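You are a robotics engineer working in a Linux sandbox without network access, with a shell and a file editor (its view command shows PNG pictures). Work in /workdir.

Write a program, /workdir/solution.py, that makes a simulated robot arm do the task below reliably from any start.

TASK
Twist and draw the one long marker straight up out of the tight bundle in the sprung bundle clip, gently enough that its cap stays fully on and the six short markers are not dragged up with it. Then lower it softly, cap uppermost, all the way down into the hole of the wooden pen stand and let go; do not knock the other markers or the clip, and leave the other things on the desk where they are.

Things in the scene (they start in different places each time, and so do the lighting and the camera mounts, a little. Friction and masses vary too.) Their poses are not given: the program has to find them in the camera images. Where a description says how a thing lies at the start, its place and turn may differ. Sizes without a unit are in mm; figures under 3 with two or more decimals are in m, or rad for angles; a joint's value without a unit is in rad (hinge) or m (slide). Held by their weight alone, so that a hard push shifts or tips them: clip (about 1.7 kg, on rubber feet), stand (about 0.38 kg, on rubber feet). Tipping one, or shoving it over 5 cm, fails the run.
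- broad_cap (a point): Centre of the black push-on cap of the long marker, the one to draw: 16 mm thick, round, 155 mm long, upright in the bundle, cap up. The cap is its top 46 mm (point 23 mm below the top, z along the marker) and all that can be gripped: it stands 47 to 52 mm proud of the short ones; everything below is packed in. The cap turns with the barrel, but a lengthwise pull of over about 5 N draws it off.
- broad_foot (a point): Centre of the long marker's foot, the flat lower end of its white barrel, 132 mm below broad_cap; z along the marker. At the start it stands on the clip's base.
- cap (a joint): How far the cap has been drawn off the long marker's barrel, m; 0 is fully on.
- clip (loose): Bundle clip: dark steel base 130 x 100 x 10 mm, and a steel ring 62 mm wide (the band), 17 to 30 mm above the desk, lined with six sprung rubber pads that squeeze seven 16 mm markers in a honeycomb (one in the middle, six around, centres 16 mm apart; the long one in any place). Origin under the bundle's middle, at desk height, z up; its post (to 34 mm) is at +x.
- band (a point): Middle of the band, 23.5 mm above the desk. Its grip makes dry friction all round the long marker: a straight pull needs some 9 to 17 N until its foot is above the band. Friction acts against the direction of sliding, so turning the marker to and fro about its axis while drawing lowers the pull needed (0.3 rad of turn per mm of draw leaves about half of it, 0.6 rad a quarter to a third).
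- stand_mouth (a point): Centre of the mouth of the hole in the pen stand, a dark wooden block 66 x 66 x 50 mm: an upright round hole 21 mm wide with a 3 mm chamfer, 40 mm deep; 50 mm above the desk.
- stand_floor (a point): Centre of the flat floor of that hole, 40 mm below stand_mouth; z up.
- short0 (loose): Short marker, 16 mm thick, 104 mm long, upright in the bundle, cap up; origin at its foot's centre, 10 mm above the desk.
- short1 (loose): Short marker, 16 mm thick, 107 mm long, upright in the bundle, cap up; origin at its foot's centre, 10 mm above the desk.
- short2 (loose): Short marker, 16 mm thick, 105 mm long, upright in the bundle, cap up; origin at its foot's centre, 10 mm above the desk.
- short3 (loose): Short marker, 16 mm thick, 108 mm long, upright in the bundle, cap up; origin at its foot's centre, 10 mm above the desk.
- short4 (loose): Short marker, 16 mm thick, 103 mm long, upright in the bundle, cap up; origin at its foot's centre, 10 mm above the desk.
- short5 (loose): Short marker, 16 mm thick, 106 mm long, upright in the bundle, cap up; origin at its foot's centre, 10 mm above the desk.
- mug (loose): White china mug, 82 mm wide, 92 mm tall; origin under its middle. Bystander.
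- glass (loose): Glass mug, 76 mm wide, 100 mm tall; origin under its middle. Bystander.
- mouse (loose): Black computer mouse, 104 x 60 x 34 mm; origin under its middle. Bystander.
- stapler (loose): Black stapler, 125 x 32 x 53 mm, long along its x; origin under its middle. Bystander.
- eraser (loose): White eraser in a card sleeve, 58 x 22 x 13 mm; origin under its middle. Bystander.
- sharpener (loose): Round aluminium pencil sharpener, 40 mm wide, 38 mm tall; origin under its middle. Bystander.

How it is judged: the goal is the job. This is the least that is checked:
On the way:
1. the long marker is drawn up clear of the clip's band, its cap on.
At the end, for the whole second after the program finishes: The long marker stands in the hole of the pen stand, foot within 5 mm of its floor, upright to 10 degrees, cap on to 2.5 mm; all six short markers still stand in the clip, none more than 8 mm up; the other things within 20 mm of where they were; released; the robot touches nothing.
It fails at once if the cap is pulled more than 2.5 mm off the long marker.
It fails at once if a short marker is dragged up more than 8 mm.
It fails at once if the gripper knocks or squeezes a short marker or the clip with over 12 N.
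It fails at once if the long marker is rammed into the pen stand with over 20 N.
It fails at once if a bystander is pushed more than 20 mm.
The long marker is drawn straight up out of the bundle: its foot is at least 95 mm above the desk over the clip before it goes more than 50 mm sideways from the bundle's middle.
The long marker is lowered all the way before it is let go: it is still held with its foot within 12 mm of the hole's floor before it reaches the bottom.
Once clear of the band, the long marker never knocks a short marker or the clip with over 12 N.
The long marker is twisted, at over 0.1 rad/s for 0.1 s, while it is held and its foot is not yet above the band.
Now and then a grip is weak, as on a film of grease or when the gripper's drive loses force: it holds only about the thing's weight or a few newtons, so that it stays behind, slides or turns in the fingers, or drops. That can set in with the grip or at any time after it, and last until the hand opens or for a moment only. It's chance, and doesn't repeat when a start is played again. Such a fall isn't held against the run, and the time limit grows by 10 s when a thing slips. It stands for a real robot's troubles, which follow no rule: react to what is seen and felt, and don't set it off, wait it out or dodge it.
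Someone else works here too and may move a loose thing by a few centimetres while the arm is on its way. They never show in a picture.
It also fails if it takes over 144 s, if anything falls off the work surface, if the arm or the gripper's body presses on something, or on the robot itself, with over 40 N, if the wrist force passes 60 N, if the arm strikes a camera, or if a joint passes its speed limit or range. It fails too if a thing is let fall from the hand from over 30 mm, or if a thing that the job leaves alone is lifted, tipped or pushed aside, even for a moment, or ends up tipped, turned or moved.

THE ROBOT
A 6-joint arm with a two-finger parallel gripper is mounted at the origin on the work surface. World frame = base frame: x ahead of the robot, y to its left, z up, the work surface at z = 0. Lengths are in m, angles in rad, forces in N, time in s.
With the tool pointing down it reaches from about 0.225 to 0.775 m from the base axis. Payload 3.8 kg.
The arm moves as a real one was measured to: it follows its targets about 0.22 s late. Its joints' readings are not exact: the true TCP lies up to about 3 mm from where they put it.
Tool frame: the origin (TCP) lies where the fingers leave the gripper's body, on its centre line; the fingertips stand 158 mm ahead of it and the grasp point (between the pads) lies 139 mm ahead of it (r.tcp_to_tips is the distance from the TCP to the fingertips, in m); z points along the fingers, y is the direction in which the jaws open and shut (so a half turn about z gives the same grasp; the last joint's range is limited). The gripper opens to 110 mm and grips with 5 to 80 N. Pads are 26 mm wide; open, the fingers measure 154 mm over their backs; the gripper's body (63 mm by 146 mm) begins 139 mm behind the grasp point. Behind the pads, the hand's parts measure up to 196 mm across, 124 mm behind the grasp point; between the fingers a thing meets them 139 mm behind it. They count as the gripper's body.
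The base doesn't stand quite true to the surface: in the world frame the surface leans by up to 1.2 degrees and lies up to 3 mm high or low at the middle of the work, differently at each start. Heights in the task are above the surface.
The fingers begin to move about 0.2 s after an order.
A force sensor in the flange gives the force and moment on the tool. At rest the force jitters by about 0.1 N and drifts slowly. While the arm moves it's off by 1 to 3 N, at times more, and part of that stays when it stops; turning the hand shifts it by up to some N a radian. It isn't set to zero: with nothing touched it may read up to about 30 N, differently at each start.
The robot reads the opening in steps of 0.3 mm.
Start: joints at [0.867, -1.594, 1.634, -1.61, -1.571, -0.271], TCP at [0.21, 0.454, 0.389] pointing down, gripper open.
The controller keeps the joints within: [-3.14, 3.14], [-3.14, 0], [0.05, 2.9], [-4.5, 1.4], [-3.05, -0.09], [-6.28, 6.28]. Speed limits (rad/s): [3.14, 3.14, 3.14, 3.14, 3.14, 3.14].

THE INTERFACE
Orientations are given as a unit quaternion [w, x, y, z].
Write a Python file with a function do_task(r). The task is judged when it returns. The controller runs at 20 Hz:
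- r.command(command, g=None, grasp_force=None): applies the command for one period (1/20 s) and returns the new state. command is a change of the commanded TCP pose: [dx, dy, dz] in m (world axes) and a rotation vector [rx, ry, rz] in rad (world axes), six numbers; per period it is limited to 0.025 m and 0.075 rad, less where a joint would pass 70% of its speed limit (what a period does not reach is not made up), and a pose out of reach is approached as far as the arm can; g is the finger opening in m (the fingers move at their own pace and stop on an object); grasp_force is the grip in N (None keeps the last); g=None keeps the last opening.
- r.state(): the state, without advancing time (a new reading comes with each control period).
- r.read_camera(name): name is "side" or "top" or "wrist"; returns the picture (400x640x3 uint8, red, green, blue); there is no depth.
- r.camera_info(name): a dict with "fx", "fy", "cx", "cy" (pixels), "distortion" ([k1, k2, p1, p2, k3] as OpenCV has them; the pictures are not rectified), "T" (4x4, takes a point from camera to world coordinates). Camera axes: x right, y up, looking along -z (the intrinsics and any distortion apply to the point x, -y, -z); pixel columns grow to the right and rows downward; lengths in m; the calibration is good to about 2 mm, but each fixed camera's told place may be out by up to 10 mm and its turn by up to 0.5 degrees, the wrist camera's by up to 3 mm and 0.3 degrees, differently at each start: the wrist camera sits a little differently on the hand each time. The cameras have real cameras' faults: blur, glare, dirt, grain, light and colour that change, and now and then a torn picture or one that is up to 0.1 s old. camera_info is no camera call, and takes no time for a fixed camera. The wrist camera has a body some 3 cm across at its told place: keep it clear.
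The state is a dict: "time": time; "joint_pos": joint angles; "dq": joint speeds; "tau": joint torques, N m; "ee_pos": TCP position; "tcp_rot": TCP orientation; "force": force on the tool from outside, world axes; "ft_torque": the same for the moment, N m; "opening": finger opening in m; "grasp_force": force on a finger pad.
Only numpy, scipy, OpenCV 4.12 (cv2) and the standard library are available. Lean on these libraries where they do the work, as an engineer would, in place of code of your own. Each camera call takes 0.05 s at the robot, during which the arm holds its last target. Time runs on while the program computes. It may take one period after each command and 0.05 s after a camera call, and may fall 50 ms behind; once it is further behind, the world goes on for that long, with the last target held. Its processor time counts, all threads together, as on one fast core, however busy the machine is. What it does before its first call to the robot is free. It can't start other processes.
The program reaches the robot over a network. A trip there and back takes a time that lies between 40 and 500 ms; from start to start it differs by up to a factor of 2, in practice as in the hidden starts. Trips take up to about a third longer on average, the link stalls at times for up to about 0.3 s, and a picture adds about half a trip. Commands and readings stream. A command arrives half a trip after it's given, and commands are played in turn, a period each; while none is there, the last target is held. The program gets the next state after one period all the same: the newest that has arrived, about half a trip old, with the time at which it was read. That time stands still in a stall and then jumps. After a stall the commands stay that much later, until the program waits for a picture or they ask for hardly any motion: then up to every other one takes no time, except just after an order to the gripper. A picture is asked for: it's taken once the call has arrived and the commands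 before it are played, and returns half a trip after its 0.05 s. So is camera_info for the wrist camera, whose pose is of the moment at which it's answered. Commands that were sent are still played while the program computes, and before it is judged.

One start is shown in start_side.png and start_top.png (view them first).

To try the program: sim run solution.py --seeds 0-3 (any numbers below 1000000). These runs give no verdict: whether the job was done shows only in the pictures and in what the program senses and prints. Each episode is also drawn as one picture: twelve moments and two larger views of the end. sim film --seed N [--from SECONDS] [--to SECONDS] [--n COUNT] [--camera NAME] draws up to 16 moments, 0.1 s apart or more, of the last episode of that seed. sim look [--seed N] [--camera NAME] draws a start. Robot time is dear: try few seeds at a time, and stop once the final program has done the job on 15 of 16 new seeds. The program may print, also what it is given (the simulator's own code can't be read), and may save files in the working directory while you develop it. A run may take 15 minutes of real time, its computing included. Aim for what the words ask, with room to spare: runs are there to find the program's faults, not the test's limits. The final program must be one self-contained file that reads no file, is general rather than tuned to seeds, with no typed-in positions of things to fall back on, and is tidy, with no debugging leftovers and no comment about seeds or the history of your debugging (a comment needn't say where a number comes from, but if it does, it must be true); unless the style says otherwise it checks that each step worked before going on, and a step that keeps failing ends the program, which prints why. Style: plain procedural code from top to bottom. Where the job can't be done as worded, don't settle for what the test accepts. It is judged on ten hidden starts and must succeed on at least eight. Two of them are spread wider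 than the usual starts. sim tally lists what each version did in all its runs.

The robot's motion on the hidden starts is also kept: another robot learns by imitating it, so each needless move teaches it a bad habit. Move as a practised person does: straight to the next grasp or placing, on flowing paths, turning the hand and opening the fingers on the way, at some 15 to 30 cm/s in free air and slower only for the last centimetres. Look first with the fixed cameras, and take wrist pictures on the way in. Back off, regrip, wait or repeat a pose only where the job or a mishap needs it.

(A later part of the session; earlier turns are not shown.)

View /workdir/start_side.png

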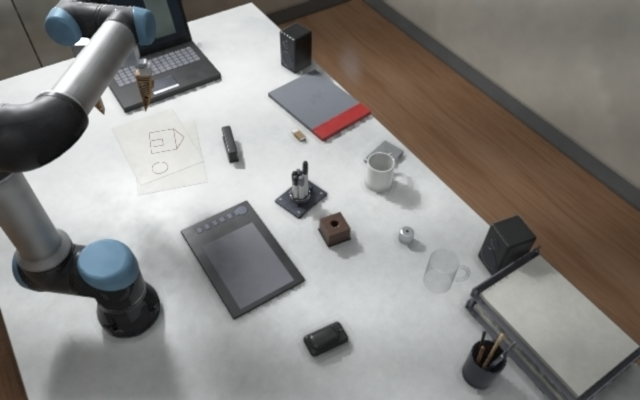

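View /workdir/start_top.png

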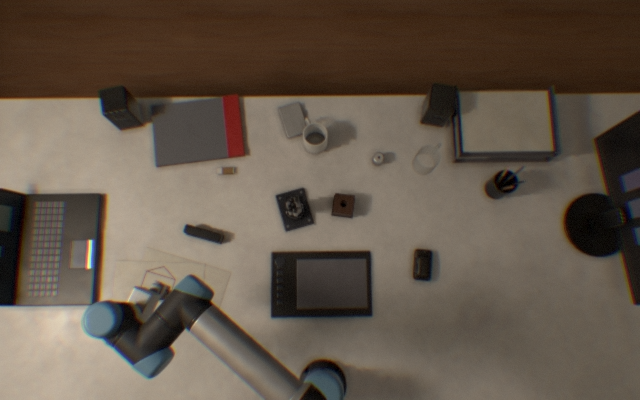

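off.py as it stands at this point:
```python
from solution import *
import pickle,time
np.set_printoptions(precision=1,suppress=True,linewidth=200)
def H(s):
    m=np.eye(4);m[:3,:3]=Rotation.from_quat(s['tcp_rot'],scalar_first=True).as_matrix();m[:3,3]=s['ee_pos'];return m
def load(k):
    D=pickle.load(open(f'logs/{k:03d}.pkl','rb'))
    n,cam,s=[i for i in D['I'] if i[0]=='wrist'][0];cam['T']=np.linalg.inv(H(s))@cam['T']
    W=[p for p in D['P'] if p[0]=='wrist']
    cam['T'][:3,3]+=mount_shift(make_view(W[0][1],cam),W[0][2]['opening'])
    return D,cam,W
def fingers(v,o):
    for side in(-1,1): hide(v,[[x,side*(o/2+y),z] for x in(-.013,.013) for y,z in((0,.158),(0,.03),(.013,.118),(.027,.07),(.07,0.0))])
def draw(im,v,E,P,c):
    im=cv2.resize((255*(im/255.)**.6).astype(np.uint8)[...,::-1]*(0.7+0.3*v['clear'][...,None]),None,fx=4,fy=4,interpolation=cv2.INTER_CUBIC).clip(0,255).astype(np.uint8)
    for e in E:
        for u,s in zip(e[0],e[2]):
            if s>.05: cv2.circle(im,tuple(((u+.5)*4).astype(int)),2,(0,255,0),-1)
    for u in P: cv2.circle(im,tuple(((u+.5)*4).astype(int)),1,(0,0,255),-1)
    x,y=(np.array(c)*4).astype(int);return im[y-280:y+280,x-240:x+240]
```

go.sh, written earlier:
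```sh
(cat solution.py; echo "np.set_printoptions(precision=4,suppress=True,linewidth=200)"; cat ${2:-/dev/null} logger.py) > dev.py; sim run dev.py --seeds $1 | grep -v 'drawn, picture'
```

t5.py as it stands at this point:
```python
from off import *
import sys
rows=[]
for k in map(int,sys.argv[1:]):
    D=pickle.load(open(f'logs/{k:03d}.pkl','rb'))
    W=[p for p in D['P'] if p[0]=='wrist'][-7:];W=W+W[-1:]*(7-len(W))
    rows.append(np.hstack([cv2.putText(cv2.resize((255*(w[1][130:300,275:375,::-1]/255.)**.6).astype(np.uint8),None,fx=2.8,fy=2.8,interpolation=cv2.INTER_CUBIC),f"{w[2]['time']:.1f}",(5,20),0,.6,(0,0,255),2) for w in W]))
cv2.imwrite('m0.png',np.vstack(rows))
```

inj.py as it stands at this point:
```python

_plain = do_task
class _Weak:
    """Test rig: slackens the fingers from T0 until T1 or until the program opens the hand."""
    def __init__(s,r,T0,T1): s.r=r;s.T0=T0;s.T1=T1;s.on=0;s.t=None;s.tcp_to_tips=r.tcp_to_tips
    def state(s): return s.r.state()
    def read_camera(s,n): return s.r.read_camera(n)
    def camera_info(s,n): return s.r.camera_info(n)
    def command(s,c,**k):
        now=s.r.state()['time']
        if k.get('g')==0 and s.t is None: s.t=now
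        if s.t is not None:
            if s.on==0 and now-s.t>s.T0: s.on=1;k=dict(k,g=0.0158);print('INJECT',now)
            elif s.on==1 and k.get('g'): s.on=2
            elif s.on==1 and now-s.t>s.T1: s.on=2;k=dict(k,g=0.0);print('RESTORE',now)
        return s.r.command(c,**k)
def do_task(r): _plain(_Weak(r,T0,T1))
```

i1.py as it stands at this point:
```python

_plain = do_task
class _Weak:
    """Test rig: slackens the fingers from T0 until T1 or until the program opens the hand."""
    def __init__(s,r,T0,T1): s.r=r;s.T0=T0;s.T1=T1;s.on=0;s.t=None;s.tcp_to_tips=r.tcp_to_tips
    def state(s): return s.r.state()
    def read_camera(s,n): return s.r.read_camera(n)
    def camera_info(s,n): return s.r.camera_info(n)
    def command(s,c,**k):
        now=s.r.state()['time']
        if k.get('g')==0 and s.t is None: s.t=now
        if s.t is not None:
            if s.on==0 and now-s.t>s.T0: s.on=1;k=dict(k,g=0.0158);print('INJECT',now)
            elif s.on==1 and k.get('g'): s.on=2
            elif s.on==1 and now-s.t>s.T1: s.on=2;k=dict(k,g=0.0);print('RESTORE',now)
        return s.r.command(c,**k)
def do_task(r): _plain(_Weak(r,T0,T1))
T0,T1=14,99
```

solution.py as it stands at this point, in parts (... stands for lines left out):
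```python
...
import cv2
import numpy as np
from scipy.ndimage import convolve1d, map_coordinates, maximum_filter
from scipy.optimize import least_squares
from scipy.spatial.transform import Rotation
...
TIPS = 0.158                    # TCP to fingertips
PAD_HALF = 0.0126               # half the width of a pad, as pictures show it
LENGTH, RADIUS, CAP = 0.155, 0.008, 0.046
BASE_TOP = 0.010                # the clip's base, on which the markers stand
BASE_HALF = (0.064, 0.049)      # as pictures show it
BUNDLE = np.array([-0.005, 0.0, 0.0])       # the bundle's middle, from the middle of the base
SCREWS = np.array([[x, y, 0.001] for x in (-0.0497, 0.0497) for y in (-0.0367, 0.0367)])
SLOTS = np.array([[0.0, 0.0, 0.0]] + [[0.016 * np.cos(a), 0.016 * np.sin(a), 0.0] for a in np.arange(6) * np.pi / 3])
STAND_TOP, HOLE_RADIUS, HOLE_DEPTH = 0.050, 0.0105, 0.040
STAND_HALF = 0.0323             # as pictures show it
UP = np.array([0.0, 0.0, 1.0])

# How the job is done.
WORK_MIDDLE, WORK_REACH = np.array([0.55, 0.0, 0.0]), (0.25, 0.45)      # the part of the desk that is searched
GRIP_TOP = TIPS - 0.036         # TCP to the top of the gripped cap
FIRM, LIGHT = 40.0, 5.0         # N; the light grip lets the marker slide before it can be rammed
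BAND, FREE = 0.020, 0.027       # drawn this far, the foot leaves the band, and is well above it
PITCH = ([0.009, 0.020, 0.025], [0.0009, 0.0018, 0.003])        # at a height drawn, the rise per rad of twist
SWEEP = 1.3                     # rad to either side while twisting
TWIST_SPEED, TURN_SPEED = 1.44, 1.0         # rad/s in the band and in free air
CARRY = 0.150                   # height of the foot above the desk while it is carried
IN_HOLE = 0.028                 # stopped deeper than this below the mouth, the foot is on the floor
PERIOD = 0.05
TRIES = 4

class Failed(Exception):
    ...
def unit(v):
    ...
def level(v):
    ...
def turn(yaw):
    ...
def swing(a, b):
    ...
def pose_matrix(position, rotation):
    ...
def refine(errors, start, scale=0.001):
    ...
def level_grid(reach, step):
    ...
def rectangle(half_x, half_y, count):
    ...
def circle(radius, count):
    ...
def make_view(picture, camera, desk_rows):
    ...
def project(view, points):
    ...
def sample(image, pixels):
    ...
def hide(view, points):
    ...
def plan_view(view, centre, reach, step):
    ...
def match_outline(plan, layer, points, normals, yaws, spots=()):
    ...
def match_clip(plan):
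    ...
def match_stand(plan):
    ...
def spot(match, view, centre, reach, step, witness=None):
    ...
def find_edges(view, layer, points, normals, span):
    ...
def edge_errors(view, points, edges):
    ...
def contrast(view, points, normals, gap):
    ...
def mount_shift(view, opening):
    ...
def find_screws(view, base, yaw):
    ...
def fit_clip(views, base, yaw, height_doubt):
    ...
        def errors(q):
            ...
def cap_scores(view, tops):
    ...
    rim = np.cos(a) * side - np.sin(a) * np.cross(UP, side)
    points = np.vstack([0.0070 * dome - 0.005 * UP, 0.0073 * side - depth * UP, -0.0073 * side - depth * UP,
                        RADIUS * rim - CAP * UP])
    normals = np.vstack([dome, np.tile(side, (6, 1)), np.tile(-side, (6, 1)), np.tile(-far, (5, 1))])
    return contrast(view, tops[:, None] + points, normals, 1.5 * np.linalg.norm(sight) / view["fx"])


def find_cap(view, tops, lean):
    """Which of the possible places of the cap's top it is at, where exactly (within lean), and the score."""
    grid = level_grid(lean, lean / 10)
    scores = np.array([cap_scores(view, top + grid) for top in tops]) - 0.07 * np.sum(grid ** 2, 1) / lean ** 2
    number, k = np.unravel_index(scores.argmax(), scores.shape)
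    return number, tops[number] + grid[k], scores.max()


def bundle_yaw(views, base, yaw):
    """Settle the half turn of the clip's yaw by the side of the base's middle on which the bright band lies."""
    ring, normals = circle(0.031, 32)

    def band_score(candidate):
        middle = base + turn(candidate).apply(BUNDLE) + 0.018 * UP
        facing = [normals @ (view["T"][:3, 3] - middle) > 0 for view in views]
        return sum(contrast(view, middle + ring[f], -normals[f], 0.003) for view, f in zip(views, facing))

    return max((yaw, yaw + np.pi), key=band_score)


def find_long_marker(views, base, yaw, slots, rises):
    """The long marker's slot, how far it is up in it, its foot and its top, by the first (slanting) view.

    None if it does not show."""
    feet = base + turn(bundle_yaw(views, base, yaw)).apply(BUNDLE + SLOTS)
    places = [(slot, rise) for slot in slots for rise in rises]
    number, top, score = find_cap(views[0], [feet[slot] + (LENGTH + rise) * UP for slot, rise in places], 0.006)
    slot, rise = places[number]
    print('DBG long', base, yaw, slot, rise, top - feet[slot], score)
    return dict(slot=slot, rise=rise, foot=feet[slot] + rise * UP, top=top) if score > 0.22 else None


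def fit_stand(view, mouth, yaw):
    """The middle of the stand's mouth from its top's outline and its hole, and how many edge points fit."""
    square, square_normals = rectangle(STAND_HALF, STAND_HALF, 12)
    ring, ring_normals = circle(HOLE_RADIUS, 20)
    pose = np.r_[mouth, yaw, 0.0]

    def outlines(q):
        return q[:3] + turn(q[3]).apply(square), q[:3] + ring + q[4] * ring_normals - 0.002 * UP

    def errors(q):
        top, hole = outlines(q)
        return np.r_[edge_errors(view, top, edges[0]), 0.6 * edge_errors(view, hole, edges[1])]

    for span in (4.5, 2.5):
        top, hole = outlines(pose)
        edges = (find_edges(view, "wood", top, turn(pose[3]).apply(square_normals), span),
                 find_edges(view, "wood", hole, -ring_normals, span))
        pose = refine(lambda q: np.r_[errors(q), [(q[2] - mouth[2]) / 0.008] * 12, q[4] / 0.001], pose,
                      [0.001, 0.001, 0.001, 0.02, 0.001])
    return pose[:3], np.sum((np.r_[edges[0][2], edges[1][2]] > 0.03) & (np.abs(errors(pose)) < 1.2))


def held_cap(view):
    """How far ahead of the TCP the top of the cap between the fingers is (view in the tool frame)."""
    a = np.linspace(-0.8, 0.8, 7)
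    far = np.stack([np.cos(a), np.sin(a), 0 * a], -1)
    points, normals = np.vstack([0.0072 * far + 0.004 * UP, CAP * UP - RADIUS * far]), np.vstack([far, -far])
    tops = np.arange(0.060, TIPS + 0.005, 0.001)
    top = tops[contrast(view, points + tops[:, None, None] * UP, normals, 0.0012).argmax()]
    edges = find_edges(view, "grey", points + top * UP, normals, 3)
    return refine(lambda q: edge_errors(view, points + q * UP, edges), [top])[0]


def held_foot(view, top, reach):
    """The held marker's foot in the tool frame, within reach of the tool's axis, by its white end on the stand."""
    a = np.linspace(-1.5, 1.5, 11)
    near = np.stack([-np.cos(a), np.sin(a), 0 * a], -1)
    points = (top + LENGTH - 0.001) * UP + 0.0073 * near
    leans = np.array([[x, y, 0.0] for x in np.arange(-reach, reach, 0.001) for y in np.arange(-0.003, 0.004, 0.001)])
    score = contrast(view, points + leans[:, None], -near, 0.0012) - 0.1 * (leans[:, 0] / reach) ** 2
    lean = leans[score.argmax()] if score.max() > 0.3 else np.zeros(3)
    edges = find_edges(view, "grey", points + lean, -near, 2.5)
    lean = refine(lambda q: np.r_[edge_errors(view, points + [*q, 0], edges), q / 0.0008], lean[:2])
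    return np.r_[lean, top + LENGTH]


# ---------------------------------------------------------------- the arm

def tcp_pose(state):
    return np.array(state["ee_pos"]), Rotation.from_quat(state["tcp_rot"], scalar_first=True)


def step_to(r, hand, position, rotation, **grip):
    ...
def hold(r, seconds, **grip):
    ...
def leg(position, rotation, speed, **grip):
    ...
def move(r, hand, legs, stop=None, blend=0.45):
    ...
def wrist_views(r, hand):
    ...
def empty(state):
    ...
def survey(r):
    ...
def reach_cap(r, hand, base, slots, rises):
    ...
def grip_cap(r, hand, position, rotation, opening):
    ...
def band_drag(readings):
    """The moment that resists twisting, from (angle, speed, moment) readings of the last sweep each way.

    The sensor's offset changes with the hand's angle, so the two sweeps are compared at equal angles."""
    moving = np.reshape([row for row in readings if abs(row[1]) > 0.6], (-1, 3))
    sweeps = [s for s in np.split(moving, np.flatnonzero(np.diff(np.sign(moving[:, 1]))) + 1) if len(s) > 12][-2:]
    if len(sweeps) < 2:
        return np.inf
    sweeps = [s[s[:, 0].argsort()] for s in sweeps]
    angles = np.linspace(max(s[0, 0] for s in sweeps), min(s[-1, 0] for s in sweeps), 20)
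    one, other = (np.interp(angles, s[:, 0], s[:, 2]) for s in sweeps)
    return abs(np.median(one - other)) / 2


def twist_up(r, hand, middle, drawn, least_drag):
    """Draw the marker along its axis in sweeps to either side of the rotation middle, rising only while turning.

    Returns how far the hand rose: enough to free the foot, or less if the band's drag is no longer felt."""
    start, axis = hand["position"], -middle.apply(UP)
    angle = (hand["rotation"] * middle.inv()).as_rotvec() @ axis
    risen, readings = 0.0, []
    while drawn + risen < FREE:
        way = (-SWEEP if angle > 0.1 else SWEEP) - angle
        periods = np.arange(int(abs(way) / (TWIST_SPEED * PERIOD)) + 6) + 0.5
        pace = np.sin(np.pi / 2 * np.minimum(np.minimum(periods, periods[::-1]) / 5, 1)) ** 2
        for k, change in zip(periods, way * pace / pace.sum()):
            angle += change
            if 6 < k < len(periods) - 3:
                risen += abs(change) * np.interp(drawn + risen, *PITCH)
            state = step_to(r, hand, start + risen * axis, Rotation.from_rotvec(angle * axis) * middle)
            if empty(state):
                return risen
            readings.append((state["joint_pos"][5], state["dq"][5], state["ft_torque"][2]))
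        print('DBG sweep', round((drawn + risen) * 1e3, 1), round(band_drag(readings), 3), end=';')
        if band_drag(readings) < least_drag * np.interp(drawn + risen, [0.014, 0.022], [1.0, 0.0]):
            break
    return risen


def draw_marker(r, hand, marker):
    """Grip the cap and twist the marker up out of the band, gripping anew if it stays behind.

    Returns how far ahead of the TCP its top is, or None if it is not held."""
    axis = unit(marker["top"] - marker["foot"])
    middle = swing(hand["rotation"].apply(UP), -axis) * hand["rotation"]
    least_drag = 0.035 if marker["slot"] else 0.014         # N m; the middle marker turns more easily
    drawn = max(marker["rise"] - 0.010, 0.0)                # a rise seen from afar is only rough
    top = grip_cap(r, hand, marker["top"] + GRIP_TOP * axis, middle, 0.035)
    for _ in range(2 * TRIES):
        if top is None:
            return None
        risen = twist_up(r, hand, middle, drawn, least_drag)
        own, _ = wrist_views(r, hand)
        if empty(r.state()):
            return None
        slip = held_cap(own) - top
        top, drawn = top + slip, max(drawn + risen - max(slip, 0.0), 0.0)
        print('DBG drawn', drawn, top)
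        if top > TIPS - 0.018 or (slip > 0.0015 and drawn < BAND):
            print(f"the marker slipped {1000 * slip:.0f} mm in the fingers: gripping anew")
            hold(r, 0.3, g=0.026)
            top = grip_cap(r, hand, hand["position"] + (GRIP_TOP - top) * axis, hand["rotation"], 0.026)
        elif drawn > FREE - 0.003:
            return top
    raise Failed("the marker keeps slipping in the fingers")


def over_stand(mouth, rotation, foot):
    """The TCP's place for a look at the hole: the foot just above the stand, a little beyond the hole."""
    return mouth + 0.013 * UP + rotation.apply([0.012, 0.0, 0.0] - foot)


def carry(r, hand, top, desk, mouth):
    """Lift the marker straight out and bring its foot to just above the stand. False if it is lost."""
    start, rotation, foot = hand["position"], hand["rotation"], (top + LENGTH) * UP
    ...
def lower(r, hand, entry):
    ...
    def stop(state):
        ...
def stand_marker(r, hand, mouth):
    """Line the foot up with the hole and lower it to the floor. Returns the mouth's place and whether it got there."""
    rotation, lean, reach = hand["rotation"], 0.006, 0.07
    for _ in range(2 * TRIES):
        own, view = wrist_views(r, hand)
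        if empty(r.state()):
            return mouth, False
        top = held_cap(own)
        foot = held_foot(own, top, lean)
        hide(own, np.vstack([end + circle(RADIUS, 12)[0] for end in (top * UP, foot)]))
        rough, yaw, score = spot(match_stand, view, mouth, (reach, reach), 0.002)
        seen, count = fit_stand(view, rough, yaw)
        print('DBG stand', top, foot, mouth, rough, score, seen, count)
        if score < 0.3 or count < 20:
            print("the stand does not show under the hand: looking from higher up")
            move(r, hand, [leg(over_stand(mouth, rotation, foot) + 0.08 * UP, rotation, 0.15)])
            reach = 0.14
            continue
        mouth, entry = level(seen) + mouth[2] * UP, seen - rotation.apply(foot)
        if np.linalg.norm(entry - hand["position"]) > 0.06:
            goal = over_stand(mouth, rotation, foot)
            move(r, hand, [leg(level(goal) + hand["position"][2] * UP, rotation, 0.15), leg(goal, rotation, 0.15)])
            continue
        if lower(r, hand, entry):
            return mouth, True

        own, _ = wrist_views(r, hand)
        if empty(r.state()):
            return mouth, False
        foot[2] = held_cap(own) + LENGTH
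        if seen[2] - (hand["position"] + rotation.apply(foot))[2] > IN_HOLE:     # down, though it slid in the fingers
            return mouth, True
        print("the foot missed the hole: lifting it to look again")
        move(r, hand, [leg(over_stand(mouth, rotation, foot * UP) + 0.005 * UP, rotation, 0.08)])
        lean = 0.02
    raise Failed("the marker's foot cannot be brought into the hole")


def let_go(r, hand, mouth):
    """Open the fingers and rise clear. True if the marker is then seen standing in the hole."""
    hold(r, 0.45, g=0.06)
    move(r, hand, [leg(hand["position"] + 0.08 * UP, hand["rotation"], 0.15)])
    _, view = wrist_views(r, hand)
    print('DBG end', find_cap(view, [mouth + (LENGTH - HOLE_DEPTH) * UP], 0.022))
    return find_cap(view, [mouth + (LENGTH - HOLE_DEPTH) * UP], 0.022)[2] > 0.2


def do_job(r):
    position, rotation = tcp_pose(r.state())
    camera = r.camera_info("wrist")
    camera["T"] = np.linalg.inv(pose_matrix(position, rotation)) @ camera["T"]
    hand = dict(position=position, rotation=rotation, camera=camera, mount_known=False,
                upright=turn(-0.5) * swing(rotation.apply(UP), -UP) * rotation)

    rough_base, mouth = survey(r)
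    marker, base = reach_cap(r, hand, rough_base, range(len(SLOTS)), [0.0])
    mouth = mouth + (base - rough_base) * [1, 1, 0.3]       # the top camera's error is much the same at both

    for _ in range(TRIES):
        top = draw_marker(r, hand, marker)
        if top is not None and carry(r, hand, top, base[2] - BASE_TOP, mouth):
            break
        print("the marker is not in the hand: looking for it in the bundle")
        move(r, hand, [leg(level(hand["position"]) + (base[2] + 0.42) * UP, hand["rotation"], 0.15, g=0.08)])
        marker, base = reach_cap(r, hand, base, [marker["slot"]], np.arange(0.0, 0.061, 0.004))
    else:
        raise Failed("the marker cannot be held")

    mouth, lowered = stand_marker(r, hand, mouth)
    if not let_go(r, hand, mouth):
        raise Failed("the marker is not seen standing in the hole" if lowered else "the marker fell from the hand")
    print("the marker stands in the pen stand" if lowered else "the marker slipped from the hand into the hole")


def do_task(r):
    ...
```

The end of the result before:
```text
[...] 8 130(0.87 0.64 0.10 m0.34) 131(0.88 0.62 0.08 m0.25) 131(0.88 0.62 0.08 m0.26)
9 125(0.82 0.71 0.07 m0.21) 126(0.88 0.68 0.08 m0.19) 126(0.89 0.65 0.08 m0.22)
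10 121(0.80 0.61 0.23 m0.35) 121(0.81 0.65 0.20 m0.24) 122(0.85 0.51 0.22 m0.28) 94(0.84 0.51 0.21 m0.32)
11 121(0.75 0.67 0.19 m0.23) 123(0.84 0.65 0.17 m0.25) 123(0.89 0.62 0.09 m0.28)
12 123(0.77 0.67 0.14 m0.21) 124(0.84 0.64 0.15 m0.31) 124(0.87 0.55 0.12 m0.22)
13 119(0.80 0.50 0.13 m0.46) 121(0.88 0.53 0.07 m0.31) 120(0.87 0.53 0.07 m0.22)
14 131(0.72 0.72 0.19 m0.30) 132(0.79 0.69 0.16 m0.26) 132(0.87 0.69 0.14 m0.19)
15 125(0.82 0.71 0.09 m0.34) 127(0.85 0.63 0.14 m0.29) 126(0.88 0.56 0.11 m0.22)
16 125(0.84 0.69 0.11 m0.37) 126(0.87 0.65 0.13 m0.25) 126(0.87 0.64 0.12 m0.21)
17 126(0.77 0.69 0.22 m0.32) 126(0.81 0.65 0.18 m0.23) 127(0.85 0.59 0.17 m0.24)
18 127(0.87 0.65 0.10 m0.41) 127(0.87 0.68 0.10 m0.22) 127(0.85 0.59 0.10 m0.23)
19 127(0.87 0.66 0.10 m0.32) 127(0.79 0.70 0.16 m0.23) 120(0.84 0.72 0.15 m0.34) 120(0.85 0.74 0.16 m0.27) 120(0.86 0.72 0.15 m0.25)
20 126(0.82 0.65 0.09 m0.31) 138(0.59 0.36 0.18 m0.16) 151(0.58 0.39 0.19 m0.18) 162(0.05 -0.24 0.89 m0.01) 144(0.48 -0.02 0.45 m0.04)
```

```bash
cd /workdir; python3 - <<'E'
s=open('solution.py').read()
def rep(a,b,new):
    global s
    i=s.index(a);j=s.index(b,i) if b else len(s);s=s[:i]+new+s[j:]
def sub(a,b):
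    global s
    assert a in s,a
    s=s.replace(a,b)
rep('    tops = np.arange(0.060','def held_foot','''    tops = np.arange(0.060, TIPS + 0.005, 0.001)[:, None, None] * UP
    shade = sample(view["grey"], project(view, tops + level_grid(0.005, 0.00125) + 0.002 * UP)).mean(1)
    top = tops[(contrast(view, points + tops, normals, 0.0012) - 0.5 * np.log(shade)).argmax(), 0, 2]
    edges = find_edges(view, "grey", points + top * UP, normals, 2)
    return refine(lambda q: edge_errors(view, points + q * UP, edges), [top])[0]


''')
sub('''# ---------------------------------------------------------------- the arm''','''def hole_is_filled(view, mouth):
    """Whether something stands out of the hole and hides part of the wood round it."""
    pixels = project(view, mouth + circle(0.018, 36)[0])
    redness = -sample(view["wood"], pixels) / sample(view["grey"], pixels)
    return np.median(redness) > 0.2 and np.sum(redness < 0.5 * np.median(redness)) >= 2


# ---------------------------------------------------------------- the arm''')
rep('def let_go','def do_job','''def let_go(r, hand, mouth):
    """Open the fingers and rise clear. True if the marker was seen standing in the hole by itself."""
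    hold(r, 0.3, g=0.06)
    _, view = wrist_views(r, hand)
    move(r, hand, [leg(hand["position"] + 0.08 * UP, hand["rotation"], 0.15)])
    hold(r, 0.25)
    return hole_is_filled(view, mouth)


''')
sub('score < 0.3 or count < 20','score < 0.22 or count < 18')
rep('def twist_up','def over_stand','''def twist_up(r, hand, middle, drawn, least_drag):
    """Draw the marker along its axis in sweeps to either side of the rotation middle, rising only while turning.

    Returns how far it should now be drawn, and whether it was still felt to drag while it was in the band."""
    position, axis = hand["position"], -middle.apply(UP)
    angle = (hand["rotation"] * middle.inv()).as_rotvec() @ axis
    highest, readings = position[2] + 0.036, []
    while drawn < FREE and position[2] < highest:
        way = (-SWEEP if angle > 0.1 else SWEEP) - angle
        periods = np.arange(int(abs(way) / (TWIST_SPEED * PERIOD)) + 6) + 0.5
        pace = np.sin(np.pi / 2 * np.minimum(np.minimum(periods, periods[::-1]) / 5, 1)) ** 2
        for k, change in zip(periods, way * pace / pace.sum()):
            rise = abs(change) * np.interp(drawn, *PITCH) if 6 < k < len(periods) - 3 else 0.0
            angle, position, drawn = angle + change, position + rise * axis, drawn + rise
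            state = step_to(r, hand, position, Rotation.from_rotvec(angle * axis) * middle)
            if empty(state):
                return drawn, False
            readings.append((state["joint_pos"][5], state["dq"][5], state["ft_torque"][2]))
        drag = band_drag(readings)
        print('DBG sweep', round(drawn * 1e3, 1), drag and round(drag, 3), end=';')
        if drag is not None:
            if drag < least_drag * np.interp(drawn, [0.014, 0.022], [1.0, 0.0]):
                return drawn, False
            drawn = min(drawn, np.interp(drag, *DRAWN_AT_MOST))
    return drawn, True


def draw_marker(r, hand, marker):
    """Grip the cap and twist the marker up out of the band, gripping anew if it stays behind.

    Returns how far ahead of the TCP its top is, or None if it is not held."""
    axis = unit(marker["top"] - marker["foot"])
    middle = swing(hand["rotation"].apply(UP), -axis) * hand["rotation"]
    least_drag = 0.035 if marker["slot"] else 0.014         # N m; the middle marker turns more easily
    drawn = max(marker["rise"] - 0.010, 0.0)                # a rise seen from afar is only rough
    top = grip_cap(r, hand, marker["top"] + GRIP_TOP * axis, middle, 0.035)
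    for _ in range(2 * TRIES):
        if top is None:
            return None
        drawn, dragged = twist_up(r, hand, middle, drawn, least_drag)
        own, _ = wrist_views(r, hand)
        if empty(r.state()):
            return None
        slip = held_cap(own) - top
        top, drawn = top + slip, max(drawn - max(slip, 0.0), 0.0)
        print('DBG drawn', drawn, top)
        if top > TIPS - 0.018 or (slip > 0.0015 and drawn < BAND):
            print(f"the marker slipped {1000 * slip:.0f} mm in the fingers: gripping anew")
            hold(r, 0.3, g=0.026)
            top = grip_cap(r, hand, hand["position"] + (GRIP_TOP - top) * axis, hand["rotation"], 0.026)
        elif drawn > FREE - 0.003:
            return top
    raise Failed("the marker keeps slipping in the fingers")


''')
sub('''        return np.inf
    sweeps''','''        return None
    sweeps''')
sub('''    Returns how far it should now be drawn, and whether it was still felt to drag while it was in the band."""''','''    Returns how far it should now be drawn: clear of the band, or less if the band's drag is lost too soon."""''')
s=s.replace('return drawn, False','return drawn').replace('return drawn, True','return drawn').replace('drawn, dragged = twist','drawn = twist')
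sub('SWEEP = 1.3','DRAWN_AT_MOST = ([0.025, 0.03, 0.06, 0.09], [0.040, 0.023, 0.018, 0.013])   # by the drag felt, N m\nSWEEP = 1.3')
open('solution.py','w').write(s)
E
cat > t10.py <<'E'
from off import *
np.set_printoptions(precision=1,suppress=True,linewidth=250)
for k,j in [(0,-2),(1,-2),(2,-2),(20,-2),(20,-1)]+[(k,-1) for k in range(3,20)]:
    D=pickle.load(open(f'logs/{k:03d}.pkl','rb'));W=[p for p in D['P'] if p[0]=='wrist']
    n,cam,s=[i for i in D['I'] if i[0]=='wrist'][0];cam['T']=np.linalg.inv(H(s))@cam['T']
    cam['T'][:3,3]+=mount_shift(make_view(W[0][1],cam,slice(0,220)),W[0][2]['opening'])
    w=W[j];v=make_view(w[1],dict(cam,T=H(w[2])@cam['T']),slice(0,220))
    m,y,sc=spot(match_stand,v,np.r_[w[2]['ee_pos'][:2],.05],(.03,.03),.002);m,_=fit_stand(v,m,y)
    px=project(v,m+circle(.018,36)[0]);red=-sample(v['wood'],px)/sample(v['grey'],px)
    print(k,hole_is_filled(v,m),round(np.median(red),2),np.sort(red)[:8]/np.median(red))
E
python3 t10.py
python3 - <<'E'
s=open('/workdir/inj.py').read()
s=s.replace("print('INJECT',now)","s.z=s.r.state()['ee_pos'][2];print('INJECT',now)").replace("now-s.t>s.T1:","(now-s.t>s.T1 or s.r.state()['ee_pos'][2]>s.z+.036):")
open('/workdir/inj.py','w').write(s)
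E
(cat inj.py; echo "T0,T1=14,99")>i1.py; bash go.sh 22 i1.py;(cat inj.py; echo "T0,T1=21.5,99")>i1.py; bash go.sh 11 i1.py
```

```text
0 False 1.66 [0.9 0.9 0.9 0.9 1.  1.  1.  1. ]
1 True 1.04 [0.  0.  0.  0.  0.1 0.1 0.1 0.1]
2 True 1.28 [-0.  -0.   0.   0.   0.1  0.1  0.1  0.1]
20 False 1.07 [0.8 0.8 0.8 0.9 0.9 0.9 0.9 0.9]
20 False 1.14 [0.8 0.9 0.9 0.9 0.9 0.9 0.9 0.9]
3 True 1.86 [0.  0.1 0.1 0.1 0.1 0.2 0.2 0.6]
4 True 0.45 [0.2 0.2 0.2 0.2 0.2 0.2 0.2 0.3]
5 True 1.2 [0.1 0.1 0.2 0.2 0.2 0.2 0.4 0.5]
6 True 1.54 [0.1 0.2 0.2 0.3 0.3 0.3 0.4 0.5]
7 True 1.34 [0.1 0.1 0.1 0.2 0.2 0.4 0.4 0.7]
8 True 0.68 [0.  0.  0.1 0.1 0.2 0.3 0.5 0.5]
9 True 1.22 [0.1 0.1 0.2 0.2 0.3 0.3 0.4 0.5]
10 True 1.0 [0.1 0.1 0.2 0.2 0.3 0.6 0.6 0.8]
11 True 1.74 [0.1 0.1 0.1 0.2 0.2 0.2 0.4 0.4]
12 True 1.08 [0.  0.1 0.1 0.2 0.2 0.4 0.7 0.7]
13 True 1.4 [0.1 0.1 0.1 0.1 0.2 0.3 0.5 0.6]
14 True 1.53 [0.1 0.1 0.1 0.1 0.1 0.3 0.4 0.7]
15 True 1.61 [0.1 0.2 0.2 0.2 0.3 0.4 0.5 0.7]
16 True 0.86 [0.1 0.1 0.1 0.1 0.1 0.2 0.2 0.3]
17 True 1.04 [0.1 0.1 0.1 0.1 0.2 0.3 0.4 0.7]
18 True 1.11 [0.1 0.1 0.1 0.2 0.2 0.2 0.4 0.7]
19 True 2.0 [0.  0.  0.1 0.1 0.1 0.1 0.6 0.6]
seed 22: ran (54.86 s, 0.38 s of it while the program computed)
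  peaks (forces smoothed over 0.04 s; joint_speed as a share of its limit): {'wrist_N': 10.93, 'joint_speed': 0.45}
  printed:
    DBG long [ 0.5395 -0.199   0.0077] 0.18610094529641782 6 0.0 [ 0.0012 -0.0006  0.155 ] 0.6924642171859742
    DBG long [ 0.5392 -0.1977  0.0097] 0.1830978754510325 6 0.0 [ 0.0012 -0.0006  0.155 ] 0.6899159398078919
    DBG grip 0.12602695385306384 0.013072 40.000193131122046
    DBG sweep 0.9 None;DBG sweep 3.0 0.09;DBG sweep 5.1 0.079;DBG sweep 7.1 0.081;DBG sweep 9.2 0.074;DBG sweep 11.5 0.079;INJECT 22.6917
    DBG sweep 14.3 0.064;DBG sweep 17.7 0.015;DBG drawn 0.008212678568589794 0.13549358739658787
    the marker slipped 9 mm in the fingers: gripping anew
    DBG grip 0.11797848410920739 0.013072 39.97940982109867
    DBG sweep 10.4 None;DBG sweep 12.9 0.054;DBG sweep 16.0 0.04;DBG sweep 19.7 0.012;DBG sweep 25.0 0.001;DBG sweep 31.9 0.001;DBG drawn 0.027790986467149295 0.12208566260551412
    DBG stand 0.11637812041043599 [0.0009 0.0004 0.2714] [0.4992 0.1863 0.0499] [0.4972 0.1883 0.0499] 0.56590605 [0.4965 0.1886 0.047 ] 50
    DBG depth [(50.575, np.float64(0.042307721652237285))] 0.04811166434278058
    the marker stands in the pen stand
    log 21
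1 run
seed 11: ran (61.82 s, 0.48 s of it while the program computed)
  peaks (forces smoothed over 0.04 s; joint_speed as a share of its limit): {'wrist_N': 9.88, 'joint_speed': 0.44}
  printed:
    DBG long [0.5906 0.0921 0.0067] -0.5799085548161009 0 0.0 [0.0006 0.     0.155 ] 0.6216617792129516
    DBG long [0.5902 0.0954 0.0085] -0.5715818008397081 0 0.0 [ 0.     -0.0018  0.155 ] 0.6050160848617554
    DBG grip 0.12705475760517362 0.013072 40.00272655917797
    DBG sweep 0.9 None;DBG sweep 3.0 0.033;DBG sweep 5.1 0.031;DBG sweep 7.1 0.03;DBG sweep 9.2 0.028;DBG sweep 11.5 0.028;DBG sweep 14.3 0.025;DBG sweep 17.7 0.022;DBG sweep 21.9 0.02;DBG sweep 28.3 0.014;INJECT 29.9417
    DBG drawn 0.02827846063941157 0.1269815751672219
    RESTORE 32.3583
    the marker is not in the hand: looking for it in the bundle
    DBG long [0.59   0.0964 0.0083] -0.5675204870913104 0 0.024 [0.0018 0.     0.179 ] 0.6949858390808106
    DBG long [0.59   0.096  0.0087] -0.5702755646318374 0 0.024 [0.0018 0.0006 0.179 ] 0.6934104852676392
    DBG grip 0.11530820114695715 0.013072 39.98830297845416
    DBG sweep 15.4 None;DBG sweep 19.0 0.011;DBG sweep 23.8 0.007;DBG sweep 30.6 0.005;DBG drawn 0.030607685488458967 0.11529511807849324
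    DBG stand 0.11546069597251465 [-0.      0.0002  0.2705] [ 0.5142 -0.0366  0.0496] [ 0.5162 -0.0426  0.0496] 0.51562977 [ 0.5134 -0.0409  0.0485] 48
    DBG depth [(57.3167, np.float64(0.03695168142559274))] 0.04342300159229434
    the marker stands in the pen stand
    log 22
1 run
```

```bash
cd /workdir; python3 - <<'E'
s=open('solution.py').read()
def rep(a,b,new):
    global s
    i=s.index(a);j=s.index(b,i) if b else len(s);s=s[:i]+new+s[j:]
def sub(a,b):
    global s
    assert a in s,a
    s=s.replace(a,b)
rep('def find_cap','def bundle_yaw','')
rep('def find_long_marker','def fit_stand','''def find_long_marker(views, base, yaw, slots, rises):
    """The long marker's slot, how far it is up in it, its foot and its top, by the first (slanting) view.

    None if it does not show, or shows about as well in another of the slots."""
    feet = base + turn(bundle_yaw(views, base, yaw)).apply(BUNDLE + SLOTS)
    leans = level_grid(0.006, 0.0005)
    scores = np.array([[cap_scores(views[0], feet[slot] + (LENGTH + rise) * UP + leans) for rise in rises]
                       for slot in slots]) - 0.07 * np.sum((leans / 0.006) ** 2, 1)
    i, j, k = np.unravel_index(scores.argmax(), scores.shape)
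    print('DBG long', base, yaw, slots[i], rises[j], leans[k], scores.max((1, 2)))
    if scores.max() < max(0.27, np.delete(scores, i, 0).max(initial=0) + 0.07):
        return None
    foot = feet[slots[i]] + rises[j] * UP
    return dict(slot=slots[i], rise=rises[j], foot=foot, top=foot + LENGTH * UP + leans[k])


''')
sub('''    top = grip_cap(r, hand, marker["top"] + GRIP_TOP * axis, middle, 0.035)''','''    lowest = marker["top"] + GRIP_TOP * axis
    top = grip_cap(r, hand, lowest, middle, 0.035)''')
sub('''            top = grip_cap(r, hand, hand["position"] + (GRIP_TOP - top) * axis,''','''            down = min(top - GRIP_TOP, (hand["position"] - lowest) @ axis)
            top = grip_cap(r, hand, hand["position"] - down * axis,''')
open('solution.py','w').write(s)
E
cat > after.py <<'E'

_wv=wrist_views;_first=[]
def wrist_views(r,hand):
    if not _first:_first.append((hand,hand['position'],hand['rotation']))
    return _wv(r,hand)
_job=do_task
def do_task(r):
    _job(r);h,p,R=_first[0]
    move(r,h,[leg(h['position']+.05*UP,h['rotation'],.2),leg(p+.05*UP,R,.28),leg(p,R,.2)]);_wv(r,h)
E
bash go.sh 24-27 after.py | sed 's/DBG sweep//g'
cat > t11.py <<'E'
import pickle,cv2,numpy as np
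c=[]
for k in range(23,27):
    W=[p for p in pickle.load(open(f'logs/{k:03d}.pkl','rb'))['P'] if p[0]=='wrist']
    f=lambda im,x,y:cv2.resize((255*(im[y:y+100,x:x+160,::-1]/255.)**.6).astype(np.uint8),None,fx=3,fy=3,interpolation=cv2.INTER_CUBIC)
    c.append(np.vstack([f(W[0][1],335,110),f(W[-1][1],335,110),f(W[-2][1],245,170)]))
cv2.imwrite('m0.png',np.hstack(c))
E
python3 t11.py
```

View /workdir/m0.png

```text
seed 24: ran (44.91 s, 0.38 s of it while the program computed)
  peaks (forces smoothed over 0.04 s; joint_speed as a share of its limit): {'wrist_N': 10.86, 'joint_speed': 0.45}; upsets: ['stand was moved 35 mm at 3.6 s']
  printed:
    DBG long [ 0.675  -0.0663  0.0082] -0.003343691550831295 3 0.0 [ 0.0005 -0.003   0.    ] [0.1701 0.0758 0.0499 0.3439 0.1486 0.0927 0.1329]
    DBG long [ 0.6743 -0.065   0.0088] 0.00954400982036538 3 0.0 [ 0.001  -0.0035  0.    ] [0.1962 0.0835 0.0457 0.329  0.1517 0.108  0.1466]
    DBG grip 0.11688365748377587 0.013072 39.99263860518113
     0.9 None; 3.0 0.094; 5.1 0.082; 7.1 0.085; 9.2 0.078; 11.5 0.079; 14.3 0.069; 17.7 0.059; 21.9 0.033; 28.3 0.003;DBG drawn 0.02827846063941157 0.11681282852903696
    DBG stand 0.11658212601801625 [-0.0004 -0.0007  0.2716] [0.5703 0.211  0.0496] [0.5403 0.197  0.0496] 0.5021241 [0.5396 0.1981 0.0505] 39
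    DBG depth [(37.4667, np.float64(0.03429987994416378))] 0.04163595495924671
    the marker stands in the pen stand
    log 23
seed 25: ran (50.92 s, 0.4 s of it while the program computed)
  peaks (forces smoothed over 0.04 s; joint_speed as a share of its limit): {'wrist_N': 11.11, 'joint_speed': 0.45}
  printed:
    DBG long [0.6134 0.122  0.0189] -0.19855576959680402 5 0.0 [0.001 0.004 0.   ] [0.1228 0.1117 0.1349 0.1532 0.2975 0.4204 0.1034]
    DBG long [0.6132 0.1221 0.0193] -0.19820887264608714 5 0.0 [0.001 0.004 0.   ] [0.1209 0.1134 0.1345 0.1538 0.2965 0.4181 0.1023]
    DBG grip 0.1433411605554808 0.012768000000000002 40.013558557257056
     0.9 None; 3.0 0.077; 5.1 0.068; 7.1 0.068; 9.2 0.071; 11.5 0.07; 14.3 0.061; 17.7 0.054; 21.9 0.034; 28.3 0.0;DBG drawn 0.02740437716265466 0.1442152440322377
    the marker slipped 1 mm in the fingers: gripping anew
    DBG grip 0.12846724687203645 0.013072 39.97682899120264
    DBG drawn 0.02740437716265466 0.1282079935805726
    DBG stand 0.12793257928079418 [-0.0048  0.0017  0.2829] [ 0.4932 -0.2299  0.0528] [ 0.5032 -0.2379  0.0528] 0.6999569 [ 0.502  -0.2362  0.055 ] 57
    DBG depth [(43.2583, np.float64(0.051031179725180176))] 0.055980197813236154
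    the marker stands in the pen stand
    log 26
seed 26: ran (45.1 s, 0.33 s of it while the program computed)
  peaks (forces smoothed over 0.04 s; joint_speed as a share of its limit): {'wrist_N': 11.51, 'joint_speed': 0.45}
  printed:
    DBG long [0.6329 0.0747 0.0036] 0.24678240279170738 1 0.0 [ 0.002  -0.0005  0.    ] [0.0036 0.6523 0.292  0.1098 0.0587 0.0507 0.0514]
    DBG long [0.6328 0.076  0.0043] 0.2612072340802602 1 0.0 [ 0.0015 -0.001   0.    ] [0.0293 0.6487 0.2842 0.1175 0.0677 0.0658 0.1137]
    DBG grip 0.1261616047596384 0.013072 39.999797634300194
     0.9 None; 3.0 0.09; 5.1 0.086; 7.1 0.081; 9.2 0.081; 11.5 0.074; 14.3 0.067; 17.7 0.058; 21.9 0.034; 28.3 0.004;DBG drawn 0.02827846063941157 0.12492135015457087
    DBG stand 0.12485115324380569 [0.0003 0.0008 0.2799] [ 0.6488 -0.268   0.0483] [ 0.6528 -0.276   0.0483] 0.5959951 [ 0.6499 -0.2742  0.0461] 53
    DBG depth [(37.4917, np.float64(0.04256324928012406))] 0.047756711433828036
    stopped: the marker is not seen standing in the hole
    log 24
seed 27: ran (48.68 s, 0.39 s of it while the program computed)
  peaks (forces smoothed over 0.04 s; joint_speed as a share of its limit): {'wrist_N': 11.9, 'joint_speed': 0.45}; upsets: ['stand was moved 32 mm at 3.2 s']
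  printed:
    DBG long [ 0.612  -0.1154  0.0115] -0.220787587589493 4 0.0 [-0.002  -0.0025  0.    ] [ 0.0219  0.0346  0.09    0.3164  0.5777  0.2442 -0.0494]
    DBG long [ 0.6117 -0.1143  0.013 ] -0.2176990775188451 4 0.0 [-0.002  -0.0025  0.    ] [ 0.0267  0.0307  0.0812  0.318   0.5708  0.2422 -0.0522]
    DBG grip 0.12533633110750966 0.013072 40.00006125192158
     0.9 None; 3.0 0.089; 5.1 0.091; 7.1 0.085; 9.2 0.085; 11.5 0.076; 14.3 0.067; 17.7 0.059; 21.9 0.041; 27.3 0.002;DBG drawn 0.027341603304186366 0.12477040215252842
    DBG stand 0.12495394290581663 [-0.0001 -0.0003  0.28  ] [0.5037 0.1937 0.0509] [0.4837 0.2057 0.0509] 0.27791435 [0.4815 0.2076 0.051 ] 22
    DBG depth [(36.0167, np.float64(-0.001558334679209461))] 0.021544022843860033
    the foot missed the hole: lifting it to look again
    DBG stand 0.09966100567648203 [-0.0006  0.      0.2547] [0.4815 0.2076 0.0509] [0.4775 0.2096 0.0509] 0.4741443 [0.4754 0.2101 0.0513] 47
    DBG depth [(41.4083, np.float64(0.035124220199724276))] 0.04119428252019558
    the marker stands in the pen stand
    log 25
4 run
```

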